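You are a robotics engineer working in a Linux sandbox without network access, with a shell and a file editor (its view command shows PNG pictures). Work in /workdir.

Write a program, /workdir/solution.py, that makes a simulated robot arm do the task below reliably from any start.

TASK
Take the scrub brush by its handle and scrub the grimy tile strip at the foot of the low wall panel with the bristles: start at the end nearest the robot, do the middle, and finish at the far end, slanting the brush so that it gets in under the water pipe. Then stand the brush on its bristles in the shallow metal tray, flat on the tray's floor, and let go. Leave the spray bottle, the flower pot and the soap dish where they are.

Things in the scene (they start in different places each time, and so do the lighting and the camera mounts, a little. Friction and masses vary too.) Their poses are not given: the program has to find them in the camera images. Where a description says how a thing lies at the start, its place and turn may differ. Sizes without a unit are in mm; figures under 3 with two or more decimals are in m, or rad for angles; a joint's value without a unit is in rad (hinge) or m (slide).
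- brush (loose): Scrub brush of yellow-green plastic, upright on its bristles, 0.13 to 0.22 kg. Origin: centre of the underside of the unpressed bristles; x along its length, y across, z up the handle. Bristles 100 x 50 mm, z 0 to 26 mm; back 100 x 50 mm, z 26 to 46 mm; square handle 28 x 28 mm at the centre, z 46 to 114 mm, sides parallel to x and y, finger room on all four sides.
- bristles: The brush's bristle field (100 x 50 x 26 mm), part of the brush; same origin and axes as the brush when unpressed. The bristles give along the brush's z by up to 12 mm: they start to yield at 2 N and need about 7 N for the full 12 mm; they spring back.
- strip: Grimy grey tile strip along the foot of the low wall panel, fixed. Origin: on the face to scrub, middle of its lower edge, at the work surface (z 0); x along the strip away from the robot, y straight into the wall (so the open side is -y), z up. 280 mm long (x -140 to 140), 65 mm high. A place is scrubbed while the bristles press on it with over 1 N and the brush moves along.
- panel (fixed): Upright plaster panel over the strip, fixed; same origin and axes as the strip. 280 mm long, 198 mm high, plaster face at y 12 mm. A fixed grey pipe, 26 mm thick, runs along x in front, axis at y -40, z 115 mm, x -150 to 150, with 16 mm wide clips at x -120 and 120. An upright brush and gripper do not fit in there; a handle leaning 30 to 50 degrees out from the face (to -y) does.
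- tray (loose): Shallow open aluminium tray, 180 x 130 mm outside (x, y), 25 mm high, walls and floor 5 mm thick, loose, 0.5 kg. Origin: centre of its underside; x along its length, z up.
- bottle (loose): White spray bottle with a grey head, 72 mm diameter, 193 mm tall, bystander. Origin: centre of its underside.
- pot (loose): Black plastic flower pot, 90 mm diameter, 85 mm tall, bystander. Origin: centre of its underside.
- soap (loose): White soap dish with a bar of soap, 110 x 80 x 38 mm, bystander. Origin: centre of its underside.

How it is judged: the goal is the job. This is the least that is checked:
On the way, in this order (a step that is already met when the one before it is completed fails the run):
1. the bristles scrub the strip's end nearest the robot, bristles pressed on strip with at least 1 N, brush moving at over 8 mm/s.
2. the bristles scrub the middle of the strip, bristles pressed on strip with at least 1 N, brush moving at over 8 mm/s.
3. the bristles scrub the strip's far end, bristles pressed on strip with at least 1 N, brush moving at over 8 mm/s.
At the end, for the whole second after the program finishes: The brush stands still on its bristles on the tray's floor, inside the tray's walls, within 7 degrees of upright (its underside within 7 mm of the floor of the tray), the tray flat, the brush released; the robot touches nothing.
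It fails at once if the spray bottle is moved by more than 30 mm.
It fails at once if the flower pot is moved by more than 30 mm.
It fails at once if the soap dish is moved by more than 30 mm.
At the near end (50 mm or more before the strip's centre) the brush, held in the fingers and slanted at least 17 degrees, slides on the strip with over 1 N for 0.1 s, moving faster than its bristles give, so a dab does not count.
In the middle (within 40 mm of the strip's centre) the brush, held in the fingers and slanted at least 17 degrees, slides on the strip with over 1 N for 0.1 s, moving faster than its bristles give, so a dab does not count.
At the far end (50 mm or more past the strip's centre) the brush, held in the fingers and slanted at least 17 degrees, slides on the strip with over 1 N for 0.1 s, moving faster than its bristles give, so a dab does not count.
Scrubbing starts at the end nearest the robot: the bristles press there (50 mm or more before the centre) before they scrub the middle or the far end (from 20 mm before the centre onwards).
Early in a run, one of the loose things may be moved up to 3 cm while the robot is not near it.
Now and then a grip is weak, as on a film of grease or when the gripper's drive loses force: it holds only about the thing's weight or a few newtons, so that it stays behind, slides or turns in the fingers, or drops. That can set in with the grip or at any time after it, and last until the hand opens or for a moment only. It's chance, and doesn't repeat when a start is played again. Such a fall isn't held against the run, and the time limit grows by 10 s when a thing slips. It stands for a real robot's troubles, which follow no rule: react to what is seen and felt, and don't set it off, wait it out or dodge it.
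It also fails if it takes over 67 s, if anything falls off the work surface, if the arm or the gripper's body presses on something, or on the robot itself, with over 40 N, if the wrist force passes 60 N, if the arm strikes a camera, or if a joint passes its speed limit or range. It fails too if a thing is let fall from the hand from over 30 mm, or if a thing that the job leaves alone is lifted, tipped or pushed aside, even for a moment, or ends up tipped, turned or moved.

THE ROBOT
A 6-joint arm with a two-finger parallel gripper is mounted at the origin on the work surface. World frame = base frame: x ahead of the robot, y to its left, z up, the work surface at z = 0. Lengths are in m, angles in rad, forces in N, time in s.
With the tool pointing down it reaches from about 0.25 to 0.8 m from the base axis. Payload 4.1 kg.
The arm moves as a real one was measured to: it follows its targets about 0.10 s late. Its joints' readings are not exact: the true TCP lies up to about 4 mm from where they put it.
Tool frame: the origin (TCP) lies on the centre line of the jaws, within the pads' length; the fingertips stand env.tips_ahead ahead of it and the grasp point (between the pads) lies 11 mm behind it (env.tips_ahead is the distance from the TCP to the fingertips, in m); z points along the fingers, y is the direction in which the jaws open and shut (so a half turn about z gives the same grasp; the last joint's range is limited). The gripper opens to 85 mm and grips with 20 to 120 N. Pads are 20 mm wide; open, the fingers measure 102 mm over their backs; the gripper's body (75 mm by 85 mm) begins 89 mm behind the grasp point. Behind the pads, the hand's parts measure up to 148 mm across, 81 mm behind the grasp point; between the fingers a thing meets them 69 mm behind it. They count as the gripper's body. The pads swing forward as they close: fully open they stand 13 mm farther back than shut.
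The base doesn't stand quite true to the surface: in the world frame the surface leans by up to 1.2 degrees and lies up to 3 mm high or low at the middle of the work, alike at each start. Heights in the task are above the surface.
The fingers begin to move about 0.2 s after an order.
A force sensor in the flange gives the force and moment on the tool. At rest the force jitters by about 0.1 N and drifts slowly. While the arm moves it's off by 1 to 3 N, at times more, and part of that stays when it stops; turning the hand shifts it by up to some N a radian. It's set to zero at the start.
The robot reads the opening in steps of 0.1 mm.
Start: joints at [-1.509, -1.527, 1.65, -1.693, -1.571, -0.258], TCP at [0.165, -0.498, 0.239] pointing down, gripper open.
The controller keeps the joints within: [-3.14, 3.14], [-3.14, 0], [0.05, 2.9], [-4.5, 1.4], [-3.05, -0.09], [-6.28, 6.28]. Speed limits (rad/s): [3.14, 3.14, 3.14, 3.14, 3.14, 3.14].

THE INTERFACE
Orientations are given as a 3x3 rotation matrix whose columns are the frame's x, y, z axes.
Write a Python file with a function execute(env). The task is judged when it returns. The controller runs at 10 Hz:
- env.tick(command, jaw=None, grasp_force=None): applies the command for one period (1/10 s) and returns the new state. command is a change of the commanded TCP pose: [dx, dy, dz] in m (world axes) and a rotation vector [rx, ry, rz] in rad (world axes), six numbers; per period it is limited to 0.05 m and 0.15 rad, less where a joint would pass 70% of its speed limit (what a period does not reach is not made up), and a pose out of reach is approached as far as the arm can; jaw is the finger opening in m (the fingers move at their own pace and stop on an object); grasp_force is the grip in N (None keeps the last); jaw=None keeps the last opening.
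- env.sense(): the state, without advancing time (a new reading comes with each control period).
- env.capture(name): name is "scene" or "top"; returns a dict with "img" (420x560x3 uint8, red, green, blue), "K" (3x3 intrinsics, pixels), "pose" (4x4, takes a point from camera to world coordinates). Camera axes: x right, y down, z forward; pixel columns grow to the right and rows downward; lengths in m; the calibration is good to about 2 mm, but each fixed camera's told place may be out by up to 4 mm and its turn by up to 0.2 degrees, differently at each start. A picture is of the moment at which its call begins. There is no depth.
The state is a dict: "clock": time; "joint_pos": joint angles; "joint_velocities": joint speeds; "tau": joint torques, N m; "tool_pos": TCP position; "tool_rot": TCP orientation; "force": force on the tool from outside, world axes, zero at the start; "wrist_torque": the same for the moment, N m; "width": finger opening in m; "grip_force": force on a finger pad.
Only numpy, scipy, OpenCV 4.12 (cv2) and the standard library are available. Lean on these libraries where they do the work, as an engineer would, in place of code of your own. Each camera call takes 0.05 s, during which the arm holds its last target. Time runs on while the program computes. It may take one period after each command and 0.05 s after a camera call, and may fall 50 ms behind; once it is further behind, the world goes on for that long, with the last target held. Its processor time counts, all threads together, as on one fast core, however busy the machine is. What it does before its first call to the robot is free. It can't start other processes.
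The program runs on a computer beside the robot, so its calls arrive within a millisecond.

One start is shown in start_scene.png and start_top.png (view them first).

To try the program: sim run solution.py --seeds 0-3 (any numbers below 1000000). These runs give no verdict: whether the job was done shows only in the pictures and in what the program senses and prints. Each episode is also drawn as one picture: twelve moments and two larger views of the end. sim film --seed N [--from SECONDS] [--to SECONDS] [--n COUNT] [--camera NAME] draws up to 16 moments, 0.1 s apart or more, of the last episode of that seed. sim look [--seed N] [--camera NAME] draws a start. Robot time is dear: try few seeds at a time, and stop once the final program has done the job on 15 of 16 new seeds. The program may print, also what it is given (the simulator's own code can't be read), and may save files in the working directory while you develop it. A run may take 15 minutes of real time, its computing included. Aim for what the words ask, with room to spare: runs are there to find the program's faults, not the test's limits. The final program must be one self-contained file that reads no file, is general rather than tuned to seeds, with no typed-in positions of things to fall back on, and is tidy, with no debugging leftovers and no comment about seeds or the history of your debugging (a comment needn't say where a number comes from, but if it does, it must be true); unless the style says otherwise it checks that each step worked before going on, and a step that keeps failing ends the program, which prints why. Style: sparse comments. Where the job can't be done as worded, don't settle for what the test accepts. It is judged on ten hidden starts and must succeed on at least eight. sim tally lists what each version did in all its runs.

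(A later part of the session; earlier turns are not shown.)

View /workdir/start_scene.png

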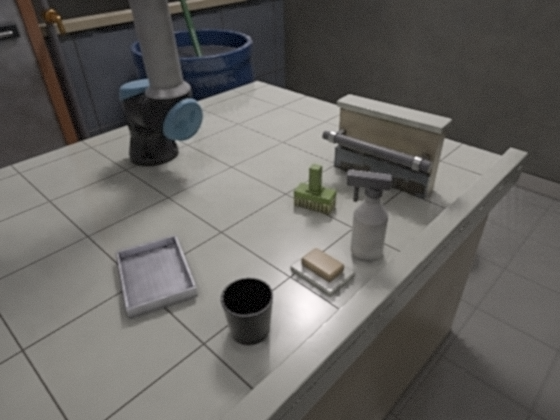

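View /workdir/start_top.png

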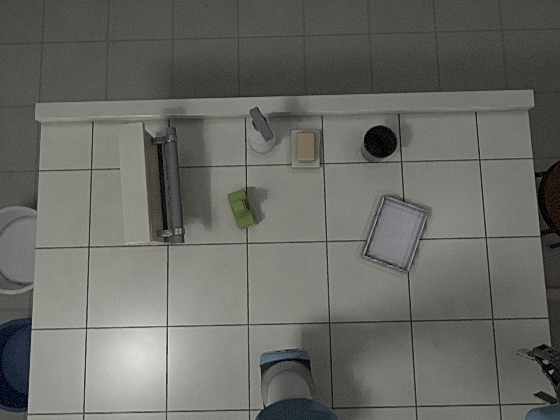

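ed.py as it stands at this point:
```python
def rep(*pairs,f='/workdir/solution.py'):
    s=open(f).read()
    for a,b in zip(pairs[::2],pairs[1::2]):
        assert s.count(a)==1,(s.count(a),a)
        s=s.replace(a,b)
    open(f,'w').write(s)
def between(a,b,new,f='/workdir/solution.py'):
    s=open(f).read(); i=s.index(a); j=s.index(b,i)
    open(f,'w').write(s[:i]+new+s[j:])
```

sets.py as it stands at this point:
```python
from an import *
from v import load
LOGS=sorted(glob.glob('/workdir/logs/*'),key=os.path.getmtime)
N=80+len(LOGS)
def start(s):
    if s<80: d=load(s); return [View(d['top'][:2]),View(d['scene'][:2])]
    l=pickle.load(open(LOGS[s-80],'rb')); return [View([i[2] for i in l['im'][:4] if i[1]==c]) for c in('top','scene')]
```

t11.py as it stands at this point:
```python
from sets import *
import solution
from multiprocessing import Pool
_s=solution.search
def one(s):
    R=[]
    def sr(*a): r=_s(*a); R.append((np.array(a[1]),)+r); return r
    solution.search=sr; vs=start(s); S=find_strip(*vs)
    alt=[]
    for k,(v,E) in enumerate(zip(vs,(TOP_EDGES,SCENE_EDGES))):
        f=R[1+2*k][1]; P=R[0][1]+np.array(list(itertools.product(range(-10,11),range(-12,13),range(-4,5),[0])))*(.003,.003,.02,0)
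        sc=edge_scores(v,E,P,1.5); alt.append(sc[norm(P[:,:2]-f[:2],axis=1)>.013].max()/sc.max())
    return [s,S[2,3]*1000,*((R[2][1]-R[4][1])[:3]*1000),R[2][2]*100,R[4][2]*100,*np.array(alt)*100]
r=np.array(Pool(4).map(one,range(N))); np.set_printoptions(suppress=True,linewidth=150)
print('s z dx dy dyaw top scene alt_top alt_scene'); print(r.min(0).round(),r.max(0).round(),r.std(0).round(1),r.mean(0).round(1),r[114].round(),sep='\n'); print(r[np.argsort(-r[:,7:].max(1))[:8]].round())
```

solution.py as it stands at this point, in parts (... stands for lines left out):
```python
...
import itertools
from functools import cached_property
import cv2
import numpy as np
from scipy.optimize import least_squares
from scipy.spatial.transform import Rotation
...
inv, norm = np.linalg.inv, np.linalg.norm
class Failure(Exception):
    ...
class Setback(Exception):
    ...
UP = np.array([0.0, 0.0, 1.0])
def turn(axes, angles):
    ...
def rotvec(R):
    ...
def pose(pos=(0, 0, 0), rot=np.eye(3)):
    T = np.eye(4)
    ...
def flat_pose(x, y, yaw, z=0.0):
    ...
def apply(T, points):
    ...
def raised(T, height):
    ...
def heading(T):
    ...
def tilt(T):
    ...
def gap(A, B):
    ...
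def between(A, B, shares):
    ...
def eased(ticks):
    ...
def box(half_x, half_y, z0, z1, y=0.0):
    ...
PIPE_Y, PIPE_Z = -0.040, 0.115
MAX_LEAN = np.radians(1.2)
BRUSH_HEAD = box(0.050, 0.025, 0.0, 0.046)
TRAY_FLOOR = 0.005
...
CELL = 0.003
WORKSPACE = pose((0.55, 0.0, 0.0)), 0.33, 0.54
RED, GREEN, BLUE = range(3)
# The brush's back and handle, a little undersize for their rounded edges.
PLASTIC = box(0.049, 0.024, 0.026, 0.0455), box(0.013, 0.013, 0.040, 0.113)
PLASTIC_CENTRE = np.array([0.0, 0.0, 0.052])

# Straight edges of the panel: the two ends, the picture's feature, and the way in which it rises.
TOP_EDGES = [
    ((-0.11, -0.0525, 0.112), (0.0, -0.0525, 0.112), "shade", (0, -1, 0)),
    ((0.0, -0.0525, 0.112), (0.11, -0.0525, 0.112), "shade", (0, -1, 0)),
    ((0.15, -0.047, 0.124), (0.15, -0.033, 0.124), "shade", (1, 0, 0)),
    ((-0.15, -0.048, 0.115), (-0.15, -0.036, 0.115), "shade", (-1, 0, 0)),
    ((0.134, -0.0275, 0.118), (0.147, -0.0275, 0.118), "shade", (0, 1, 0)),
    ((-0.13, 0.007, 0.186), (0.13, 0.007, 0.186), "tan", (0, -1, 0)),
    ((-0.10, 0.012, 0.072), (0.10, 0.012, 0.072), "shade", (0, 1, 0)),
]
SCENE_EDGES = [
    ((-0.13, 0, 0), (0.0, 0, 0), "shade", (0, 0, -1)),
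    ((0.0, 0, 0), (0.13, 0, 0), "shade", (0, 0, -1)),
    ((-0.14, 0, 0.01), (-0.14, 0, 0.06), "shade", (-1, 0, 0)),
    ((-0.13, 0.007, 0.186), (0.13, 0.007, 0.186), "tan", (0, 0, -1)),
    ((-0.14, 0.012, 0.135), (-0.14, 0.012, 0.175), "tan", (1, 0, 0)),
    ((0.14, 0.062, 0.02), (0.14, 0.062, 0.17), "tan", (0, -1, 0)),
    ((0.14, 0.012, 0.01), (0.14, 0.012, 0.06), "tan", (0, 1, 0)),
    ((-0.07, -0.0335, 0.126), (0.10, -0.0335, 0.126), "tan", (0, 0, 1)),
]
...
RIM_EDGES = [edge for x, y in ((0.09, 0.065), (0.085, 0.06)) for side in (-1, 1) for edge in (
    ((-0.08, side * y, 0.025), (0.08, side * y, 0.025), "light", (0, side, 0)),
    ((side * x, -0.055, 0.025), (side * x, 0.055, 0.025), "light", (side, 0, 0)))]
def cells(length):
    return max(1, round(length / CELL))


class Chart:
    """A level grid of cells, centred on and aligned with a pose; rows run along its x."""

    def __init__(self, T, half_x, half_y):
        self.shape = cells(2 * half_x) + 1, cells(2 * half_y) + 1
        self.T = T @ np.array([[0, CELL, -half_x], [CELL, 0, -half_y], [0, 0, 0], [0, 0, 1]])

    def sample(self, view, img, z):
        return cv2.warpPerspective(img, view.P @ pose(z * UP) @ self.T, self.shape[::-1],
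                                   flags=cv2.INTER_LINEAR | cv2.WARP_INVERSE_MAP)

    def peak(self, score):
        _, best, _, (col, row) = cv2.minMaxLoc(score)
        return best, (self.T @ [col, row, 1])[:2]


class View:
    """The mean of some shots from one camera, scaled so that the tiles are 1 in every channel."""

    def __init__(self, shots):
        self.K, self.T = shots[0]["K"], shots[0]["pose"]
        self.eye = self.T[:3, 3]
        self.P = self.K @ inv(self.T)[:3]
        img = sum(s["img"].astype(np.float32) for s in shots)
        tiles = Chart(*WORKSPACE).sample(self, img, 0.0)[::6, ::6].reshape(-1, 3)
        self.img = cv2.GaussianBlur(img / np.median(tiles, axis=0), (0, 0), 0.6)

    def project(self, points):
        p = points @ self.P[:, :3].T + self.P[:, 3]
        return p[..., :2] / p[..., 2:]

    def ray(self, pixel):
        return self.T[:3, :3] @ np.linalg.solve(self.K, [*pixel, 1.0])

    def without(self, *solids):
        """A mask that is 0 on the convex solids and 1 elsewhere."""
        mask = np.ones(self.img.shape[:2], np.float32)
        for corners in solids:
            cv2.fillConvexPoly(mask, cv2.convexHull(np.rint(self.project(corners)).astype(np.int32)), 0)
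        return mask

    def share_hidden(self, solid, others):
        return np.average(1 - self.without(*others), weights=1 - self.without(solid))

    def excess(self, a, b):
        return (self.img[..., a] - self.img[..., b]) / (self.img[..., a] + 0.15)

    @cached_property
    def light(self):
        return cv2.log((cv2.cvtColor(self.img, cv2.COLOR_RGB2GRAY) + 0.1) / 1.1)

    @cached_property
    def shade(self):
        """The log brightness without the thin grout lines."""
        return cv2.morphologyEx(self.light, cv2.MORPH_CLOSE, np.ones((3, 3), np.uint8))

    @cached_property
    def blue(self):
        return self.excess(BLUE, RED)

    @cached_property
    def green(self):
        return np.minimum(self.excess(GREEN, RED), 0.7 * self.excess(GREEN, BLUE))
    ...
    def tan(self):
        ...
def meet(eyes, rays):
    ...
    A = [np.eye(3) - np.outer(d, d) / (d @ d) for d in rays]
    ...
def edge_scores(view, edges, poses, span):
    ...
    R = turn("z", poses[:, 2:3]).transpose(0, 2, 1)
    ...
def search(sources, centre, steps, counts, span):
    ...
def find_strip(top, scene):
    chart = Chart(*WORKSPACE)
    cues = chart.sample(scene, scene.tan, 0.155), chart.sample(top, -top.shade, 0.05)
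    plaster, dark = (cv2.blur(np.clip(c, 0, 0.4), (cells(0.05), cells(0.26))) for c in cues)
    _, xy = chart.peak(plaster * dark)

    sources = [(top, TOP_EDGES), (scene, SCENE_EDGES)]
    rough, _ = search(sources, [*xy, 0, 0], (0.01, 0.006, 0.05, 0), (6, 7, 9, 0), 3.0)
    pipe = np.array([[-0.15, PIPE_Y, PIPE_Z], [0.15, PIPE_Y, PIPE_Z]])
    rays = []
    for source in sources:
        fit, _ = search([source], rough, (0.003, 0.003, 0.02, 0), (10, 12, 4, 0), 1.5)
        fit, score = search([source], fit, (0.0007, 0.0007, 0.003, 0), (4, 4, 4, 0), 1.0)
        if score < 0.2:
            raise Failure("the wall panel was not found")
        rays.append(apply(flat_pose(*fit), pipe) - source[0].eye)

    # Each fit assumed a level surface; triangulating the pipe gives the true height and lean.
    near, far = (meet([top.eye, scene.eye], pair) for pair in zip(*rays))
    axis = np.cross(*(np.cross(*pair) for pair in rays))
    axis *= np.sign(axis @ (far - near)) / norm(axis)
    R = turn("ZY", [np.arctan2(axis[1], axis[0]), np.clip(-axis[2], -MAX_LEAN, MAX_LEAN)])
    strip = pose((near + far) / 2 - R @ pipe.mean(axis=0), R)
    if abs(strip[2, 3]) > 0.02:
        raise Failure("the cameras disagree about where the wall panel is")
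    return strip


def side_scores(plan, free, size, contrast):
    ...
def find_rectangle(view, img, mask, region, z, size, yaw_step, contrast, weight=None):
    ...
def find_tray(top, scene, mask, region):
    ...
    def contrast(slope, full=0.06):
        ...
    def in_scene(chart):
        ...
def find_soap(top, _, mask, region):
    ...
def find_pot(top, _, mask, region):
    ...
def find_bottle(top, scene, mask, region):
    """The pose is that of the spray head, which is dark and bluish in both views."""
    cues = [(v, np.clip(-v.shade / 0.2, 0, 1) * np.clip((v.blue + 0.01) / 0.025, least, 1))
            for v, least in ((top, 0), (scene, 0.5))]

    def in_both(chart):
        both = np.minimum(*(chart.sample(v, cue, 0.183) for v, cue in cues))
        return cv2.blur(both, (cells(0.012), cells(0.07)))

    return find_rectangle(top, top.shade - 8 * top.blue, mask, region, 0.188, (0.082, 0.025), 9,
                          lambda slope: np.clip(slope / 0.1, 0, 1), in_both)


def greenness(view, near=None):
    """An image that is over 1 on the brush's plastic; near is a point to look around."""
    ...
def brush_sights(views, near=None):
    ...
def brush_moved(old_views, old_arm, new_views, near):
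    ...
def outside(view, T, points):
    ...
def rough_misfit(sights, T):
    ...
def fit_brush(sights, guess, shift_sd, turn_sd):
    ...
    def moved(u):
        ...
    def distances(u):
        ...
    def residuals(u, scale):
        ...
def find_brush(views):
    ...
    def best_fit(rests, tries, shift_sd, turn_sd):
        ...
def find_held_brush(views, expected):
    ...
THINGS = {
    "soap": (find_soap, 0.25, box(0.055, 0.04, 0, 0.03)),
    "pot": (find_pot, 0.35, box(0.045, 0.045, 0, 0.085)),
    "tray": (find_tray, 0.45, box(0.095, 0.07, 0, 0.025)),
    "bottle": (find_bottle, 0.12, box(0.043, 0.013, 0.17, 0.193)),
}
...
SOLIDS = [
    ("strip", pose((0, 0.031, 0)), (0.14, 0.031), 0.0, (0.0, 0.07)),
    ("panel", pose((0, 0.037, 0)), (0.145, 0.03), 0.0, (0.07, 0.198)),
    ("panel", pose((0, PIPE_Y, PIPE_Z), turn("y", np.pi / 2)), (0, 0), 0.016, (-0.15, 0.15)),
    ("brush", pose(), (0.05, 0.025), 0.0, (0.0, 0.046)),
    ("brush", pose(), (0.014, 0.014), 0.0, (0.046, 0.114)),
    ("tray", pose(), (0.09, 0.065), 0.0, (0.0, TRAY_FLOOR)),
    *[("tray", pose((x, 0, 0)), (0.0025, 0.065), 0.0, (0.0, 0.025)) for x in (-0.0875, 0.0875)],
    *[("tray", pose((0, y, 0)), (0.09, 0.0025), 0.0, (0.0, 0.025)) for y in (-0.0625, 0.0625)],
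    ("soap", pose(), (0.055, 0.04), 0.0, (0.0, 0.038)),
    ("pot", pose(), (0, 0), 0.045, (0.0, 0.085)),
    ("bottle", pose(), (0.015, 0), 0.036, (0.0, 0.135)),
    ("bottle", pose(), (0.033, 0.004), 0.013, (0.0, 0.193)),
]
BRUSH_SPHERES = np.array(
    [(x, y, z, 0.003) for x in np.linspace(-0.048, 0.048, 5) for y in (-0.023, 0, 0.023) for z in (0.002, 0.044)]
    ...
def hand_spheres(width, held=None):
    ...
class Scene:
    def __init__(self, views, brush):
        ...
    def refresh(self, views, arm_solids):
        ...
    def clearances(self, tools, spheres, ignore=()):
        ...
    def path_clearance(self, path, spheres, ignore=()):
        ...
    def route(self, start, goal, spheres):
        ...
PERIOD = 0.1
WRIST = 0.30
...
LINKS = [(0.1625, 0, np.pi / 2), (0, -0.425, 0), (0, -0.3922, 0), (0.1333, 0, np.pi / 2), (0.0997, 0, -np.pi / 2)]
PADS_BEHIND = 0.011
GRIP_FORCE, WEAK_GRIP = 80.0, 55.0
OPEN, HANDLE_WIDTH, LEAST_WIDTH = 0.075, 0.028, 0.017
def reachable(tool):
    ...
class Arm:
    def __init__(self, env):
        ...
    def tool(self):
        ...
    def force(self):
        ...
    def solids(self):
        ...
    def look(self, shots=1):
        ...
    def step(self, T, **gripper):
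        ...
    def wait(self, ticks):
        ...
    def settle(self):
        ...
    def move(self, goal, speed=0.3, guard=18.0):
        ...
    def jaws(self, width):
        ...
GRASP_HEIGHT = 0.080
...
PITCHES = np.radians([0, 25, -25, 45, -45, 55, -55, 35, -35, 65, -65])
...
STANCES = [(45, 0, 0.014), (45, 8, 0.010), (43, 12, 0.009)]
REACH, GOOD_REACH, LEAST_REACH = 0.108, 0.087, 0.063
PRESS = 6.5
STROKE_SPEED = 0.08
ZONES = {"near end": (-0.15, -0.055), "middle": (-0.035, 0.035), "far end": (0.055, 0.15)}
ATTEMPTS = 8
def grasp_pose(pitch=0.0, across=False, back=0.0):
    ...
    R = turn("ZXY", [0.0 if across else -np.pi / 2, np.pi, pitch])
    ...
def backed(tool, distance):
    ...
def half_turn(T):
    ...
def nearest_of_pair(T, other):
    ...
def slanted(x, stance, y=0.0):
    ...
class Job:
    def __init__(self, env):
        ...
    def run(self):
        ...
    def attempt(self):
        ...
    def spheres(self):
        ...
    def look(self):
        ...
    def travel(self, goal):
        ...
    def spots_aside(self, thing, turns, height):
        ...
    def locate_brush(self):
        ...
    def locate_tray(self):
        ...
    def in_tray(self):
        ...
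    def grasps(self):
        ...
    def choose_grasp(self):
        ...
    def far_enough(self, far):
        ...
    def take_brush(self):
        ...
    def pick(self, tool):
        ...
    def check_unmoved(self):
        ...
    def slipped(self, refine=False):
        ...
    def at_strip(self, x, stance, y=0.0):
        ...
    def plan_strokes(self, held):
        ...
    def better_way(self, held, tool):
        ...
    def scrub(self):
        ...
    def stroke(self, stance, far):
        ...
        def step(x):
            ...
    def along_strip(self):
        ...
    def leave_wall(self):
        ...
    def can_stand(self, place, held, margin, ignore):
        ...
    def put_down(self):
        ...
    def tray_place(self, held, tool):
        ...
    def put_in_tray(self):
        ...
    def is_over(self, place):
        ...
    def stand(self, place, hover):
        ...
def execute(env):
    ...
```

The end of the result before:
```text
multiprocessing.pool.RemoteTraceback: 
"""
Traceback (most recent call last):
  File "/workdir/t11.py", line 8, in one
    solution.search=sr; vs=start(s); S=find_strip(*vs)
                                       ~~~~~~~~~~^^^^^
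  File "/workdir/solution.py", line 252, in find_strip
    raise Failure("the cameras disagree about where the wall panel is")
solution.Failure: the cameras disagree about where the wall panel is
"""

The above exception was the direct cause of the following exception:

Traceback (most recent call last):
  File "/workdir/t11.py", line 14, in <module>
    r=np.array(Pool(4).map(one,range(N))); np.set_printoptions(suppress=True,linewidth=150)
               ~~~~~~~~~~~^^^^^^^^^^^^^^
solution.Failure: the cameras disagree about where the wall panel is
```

```bash
cd /workdir; sed -i 's/solution.search=sr; vs=start(s); S=find_strip(\*vs)/solution.search=sr; vs=start(s)\n    try: S=find_strip(*vs)\n    except Failure: S=pose((0,0,.099))/' t11.py; OMP_NUM_THREADS=1 python3 t11.py
```

```text
s z dx dy dyaw top scene alt_top alt_scene
[  0.  -7. -31. -19.  -3.  43.  32.  54.  71.]
[116.  99.  13.  46.  77.  83.  56.  99.  94.]
[33.8  9.5  6.6  7.2 11.1  9.4  4.3  9.8  3.9]
[58.   3.1  2.3 -2.4 24.4 67.6 47.4 69.  82.7]
[114.   6.   0. -19.  32.  63.  53.  69.  83.]
[[ 46.  99. -31.  46.  28.  56.  47.  99.  83.]
 [104.  -5.  -3.  14.  34.  45.  39.  99.  82.]
 [ 78.  -5.  -3.  14.  31.  45.  38.  97.  82.]
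 [ 76.   2.   1.  -3.  54.  43.  32.  96.  79.]
 [ 29.   1.  -1.  -2.  38.  60.  47.  64.  94.]
 [ 44.   9.   6. -19.  34.  61.  39.  70.  93.]
 [ 57.  -7. -25. -11.  11.  55.  37.  93.  76.]
 [  0.   1.   1.   0.  48.  57.  49.  92.  81.]]
```

```bash
cd /workdir; python3 - <<'E'
from ed import *
between('TOP_EDGES = [','SCENE_EDGES','''TOP_EDGES = [
    ((-0.11, -0.0525, 0.112), (0.0, -0.0525, 0.112), "slate", (0, 1, 0)),
    ((0.0, -0.0525, 0.112), (0.11, -0.0525, 0.112), "slate", (0, 1, 0)),
    ((0.15, -0.047, 0.124), (0.15, -0.033, 0.124), "slate", (-1, 0, 0)),
    ((-0.15, -0.048, 0.115), (-0.15, -0.036, 0.115), "slate", (1, 0, 0)),
    ((0.134, -0.0275, 0.118), (0.147, -0.0275, 0.118), "slate", (0, -1, 0)),
    ((-0.13, 0.007, 0.186), (0.13, 0.007, 0.186), "tan", (0, -1, 0)),
    ((-0.10, 0.012, 0.072), (0.10, 0.012, 0.072), "tan", (0, 1, 0)),
    ((-0.10, 0.012, 0.072), (0.10, 0.012, 0.072), "shade", (0, 1, 0)),
]
''')
rep('''    @cached_property
    def green(self)''','''    @cached_property
    def slate(self):
        """High on dark, bluish plastic, less so in mere shadow."""
        return 8 * self.blue - self.shade

    @cached_property
    def green(self)''',
'find_rectangle(top, top.shade - 8 * top.blue, mask','find_rectangle(top, -top.slate, mask',
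'''(6, 7, 9, 0), 3.0)
''','''(6, 7, 9, 0), 3.0)
    rough, _ = search(sources, rough, (0.005, 0.004, 0.03, 0.005), (4, 5, 2, 2), 2.0)
''',
'''        fit, _ = search([source], rough, (0.003, 0.003, 0.02, 0), (10, 12, 4, 0), 1.5)
''','''        fit, _ = search([source], rough, (0.003, 0.003, 0.015, 0), (4, 4, 4, 0), 1.5)
''')
E
cat > t11.py <<'E'
from sets import *
import solution
from multiprocessing import Pool
_s=solution.search
def one(s):
    R=[]
    def sr(*a): r=_s(*a); R.append((np.array(a[1]),)+r); return r
    solution.search=sr; vs=start(s); S=find_strip(*vs)
    alt=[]
    for k,(v,E) in enumerate(zip(vs,(TOP_EDGES,SCENE_EDGES))):
        f=R[2+2*k][1]; P=f+np.array(list(itertools.product(range(-12,13),range(-14,15),range(-3,4),[0])))*(.003,.003,.02,0)
        sc=edge_scores(v,E,P,1.5); alt.append(sc[norm(P[:,:2]-f[:2],axis=1)>.013].max()/R[2+2*k][2])
    im=np.clip(vs[0].img[...,::-1]*170,0,255).astype('u1')
    for p in vs[0].project(apply(S,box(.15,.013,.115,.115,-.04))): cv2.circle(im,tuple(np.rint(p).astype(int)),1,(0,0,255),-1)
    c=vs[0].project(apply(S,[0,-.01,.115]))
    return [s,S[2,3]*1000,*((R[3][1]-R[5][1])[:3]*1000),R[3][2]*100,R[5][2]*100,*np.array(alt)*100,*(R[3][1]-R[1][1])[:2]*1000,*(R[5][1]-R[1][1])[:2]*1000],cv2.getRectSubPix(im,(75,150),tuple(map(float,c)))
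X=Pool(4).map(one,range(N)); r=np.array([x[0] for x in X]); np.set_printoptions(suppress=True,linewidth=150)
print('s z dx dy dyaw top scene alt_top alt_scene, refinement shifts'); print(r.min(0).round(),r.max(0).round(),r.std(0).round(1),r.mean(0).round(1),r[114].round(),sep='\n'); print(r[np.argsort(-r[:,7])[:6]].round())
o=[x[1] for x in X][:117]; cv2.imwrite('m1.png',cv2.resize(np.vstack([np.hstack(o[i:i+13]) for i in range(0,117,13)]),None,fx=1.5,fy=1.5))
E
OMP_NUM_THREADS=1 python3 t11.py
```

View /workdir/m1.png

```text
s z dx dy dyaw top scene alt_top alt_scene, refinement shifts
[  0.  -5. -10. -10.   0.  46.  32.  56.  73.  -7.  -4. -11.  -2.]
[116.  10.  13.   3.  72.  76.  56.  87.  94.   5.   3.   4.   9.]
[33.8  3.9  4.5  2.9 11.1  6.3  4.4  5.6  4.1  2.6  1.5  2.9  2.5]
[58.   2.4  3.1 -3.2 22.2 66.  47.5 72.5 83.   0.2 -0.  -2.9  3.2]
[114.   9. -10.  -7.  45.  62.  50.  67.  87.  -7.  -1.   2.   6.]
[[57.  8.  6. -1. 15. 58. 36. 87. 78.  1.  1. -5.  3.]
 [44.  9. -5. -1. 72. 68. 36. 84. 94. -4.  0.  2.  1.]
 [14.  6.  7. -6. 18. 69. 44. 84. 73.  4. -1. -4.  5.]
 [90.  6.  7. -7. 18. 69. 44. 83. 73.  4. -2. -4.  5.]
 [64.  3.  2. -7.  9. 60. 38. 83. 76.  0.  1. -2.  9.]
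 [67.  2.  5.  1. 18. 65. 36. 81. 77.  0.  1. -5. -1.]]
```

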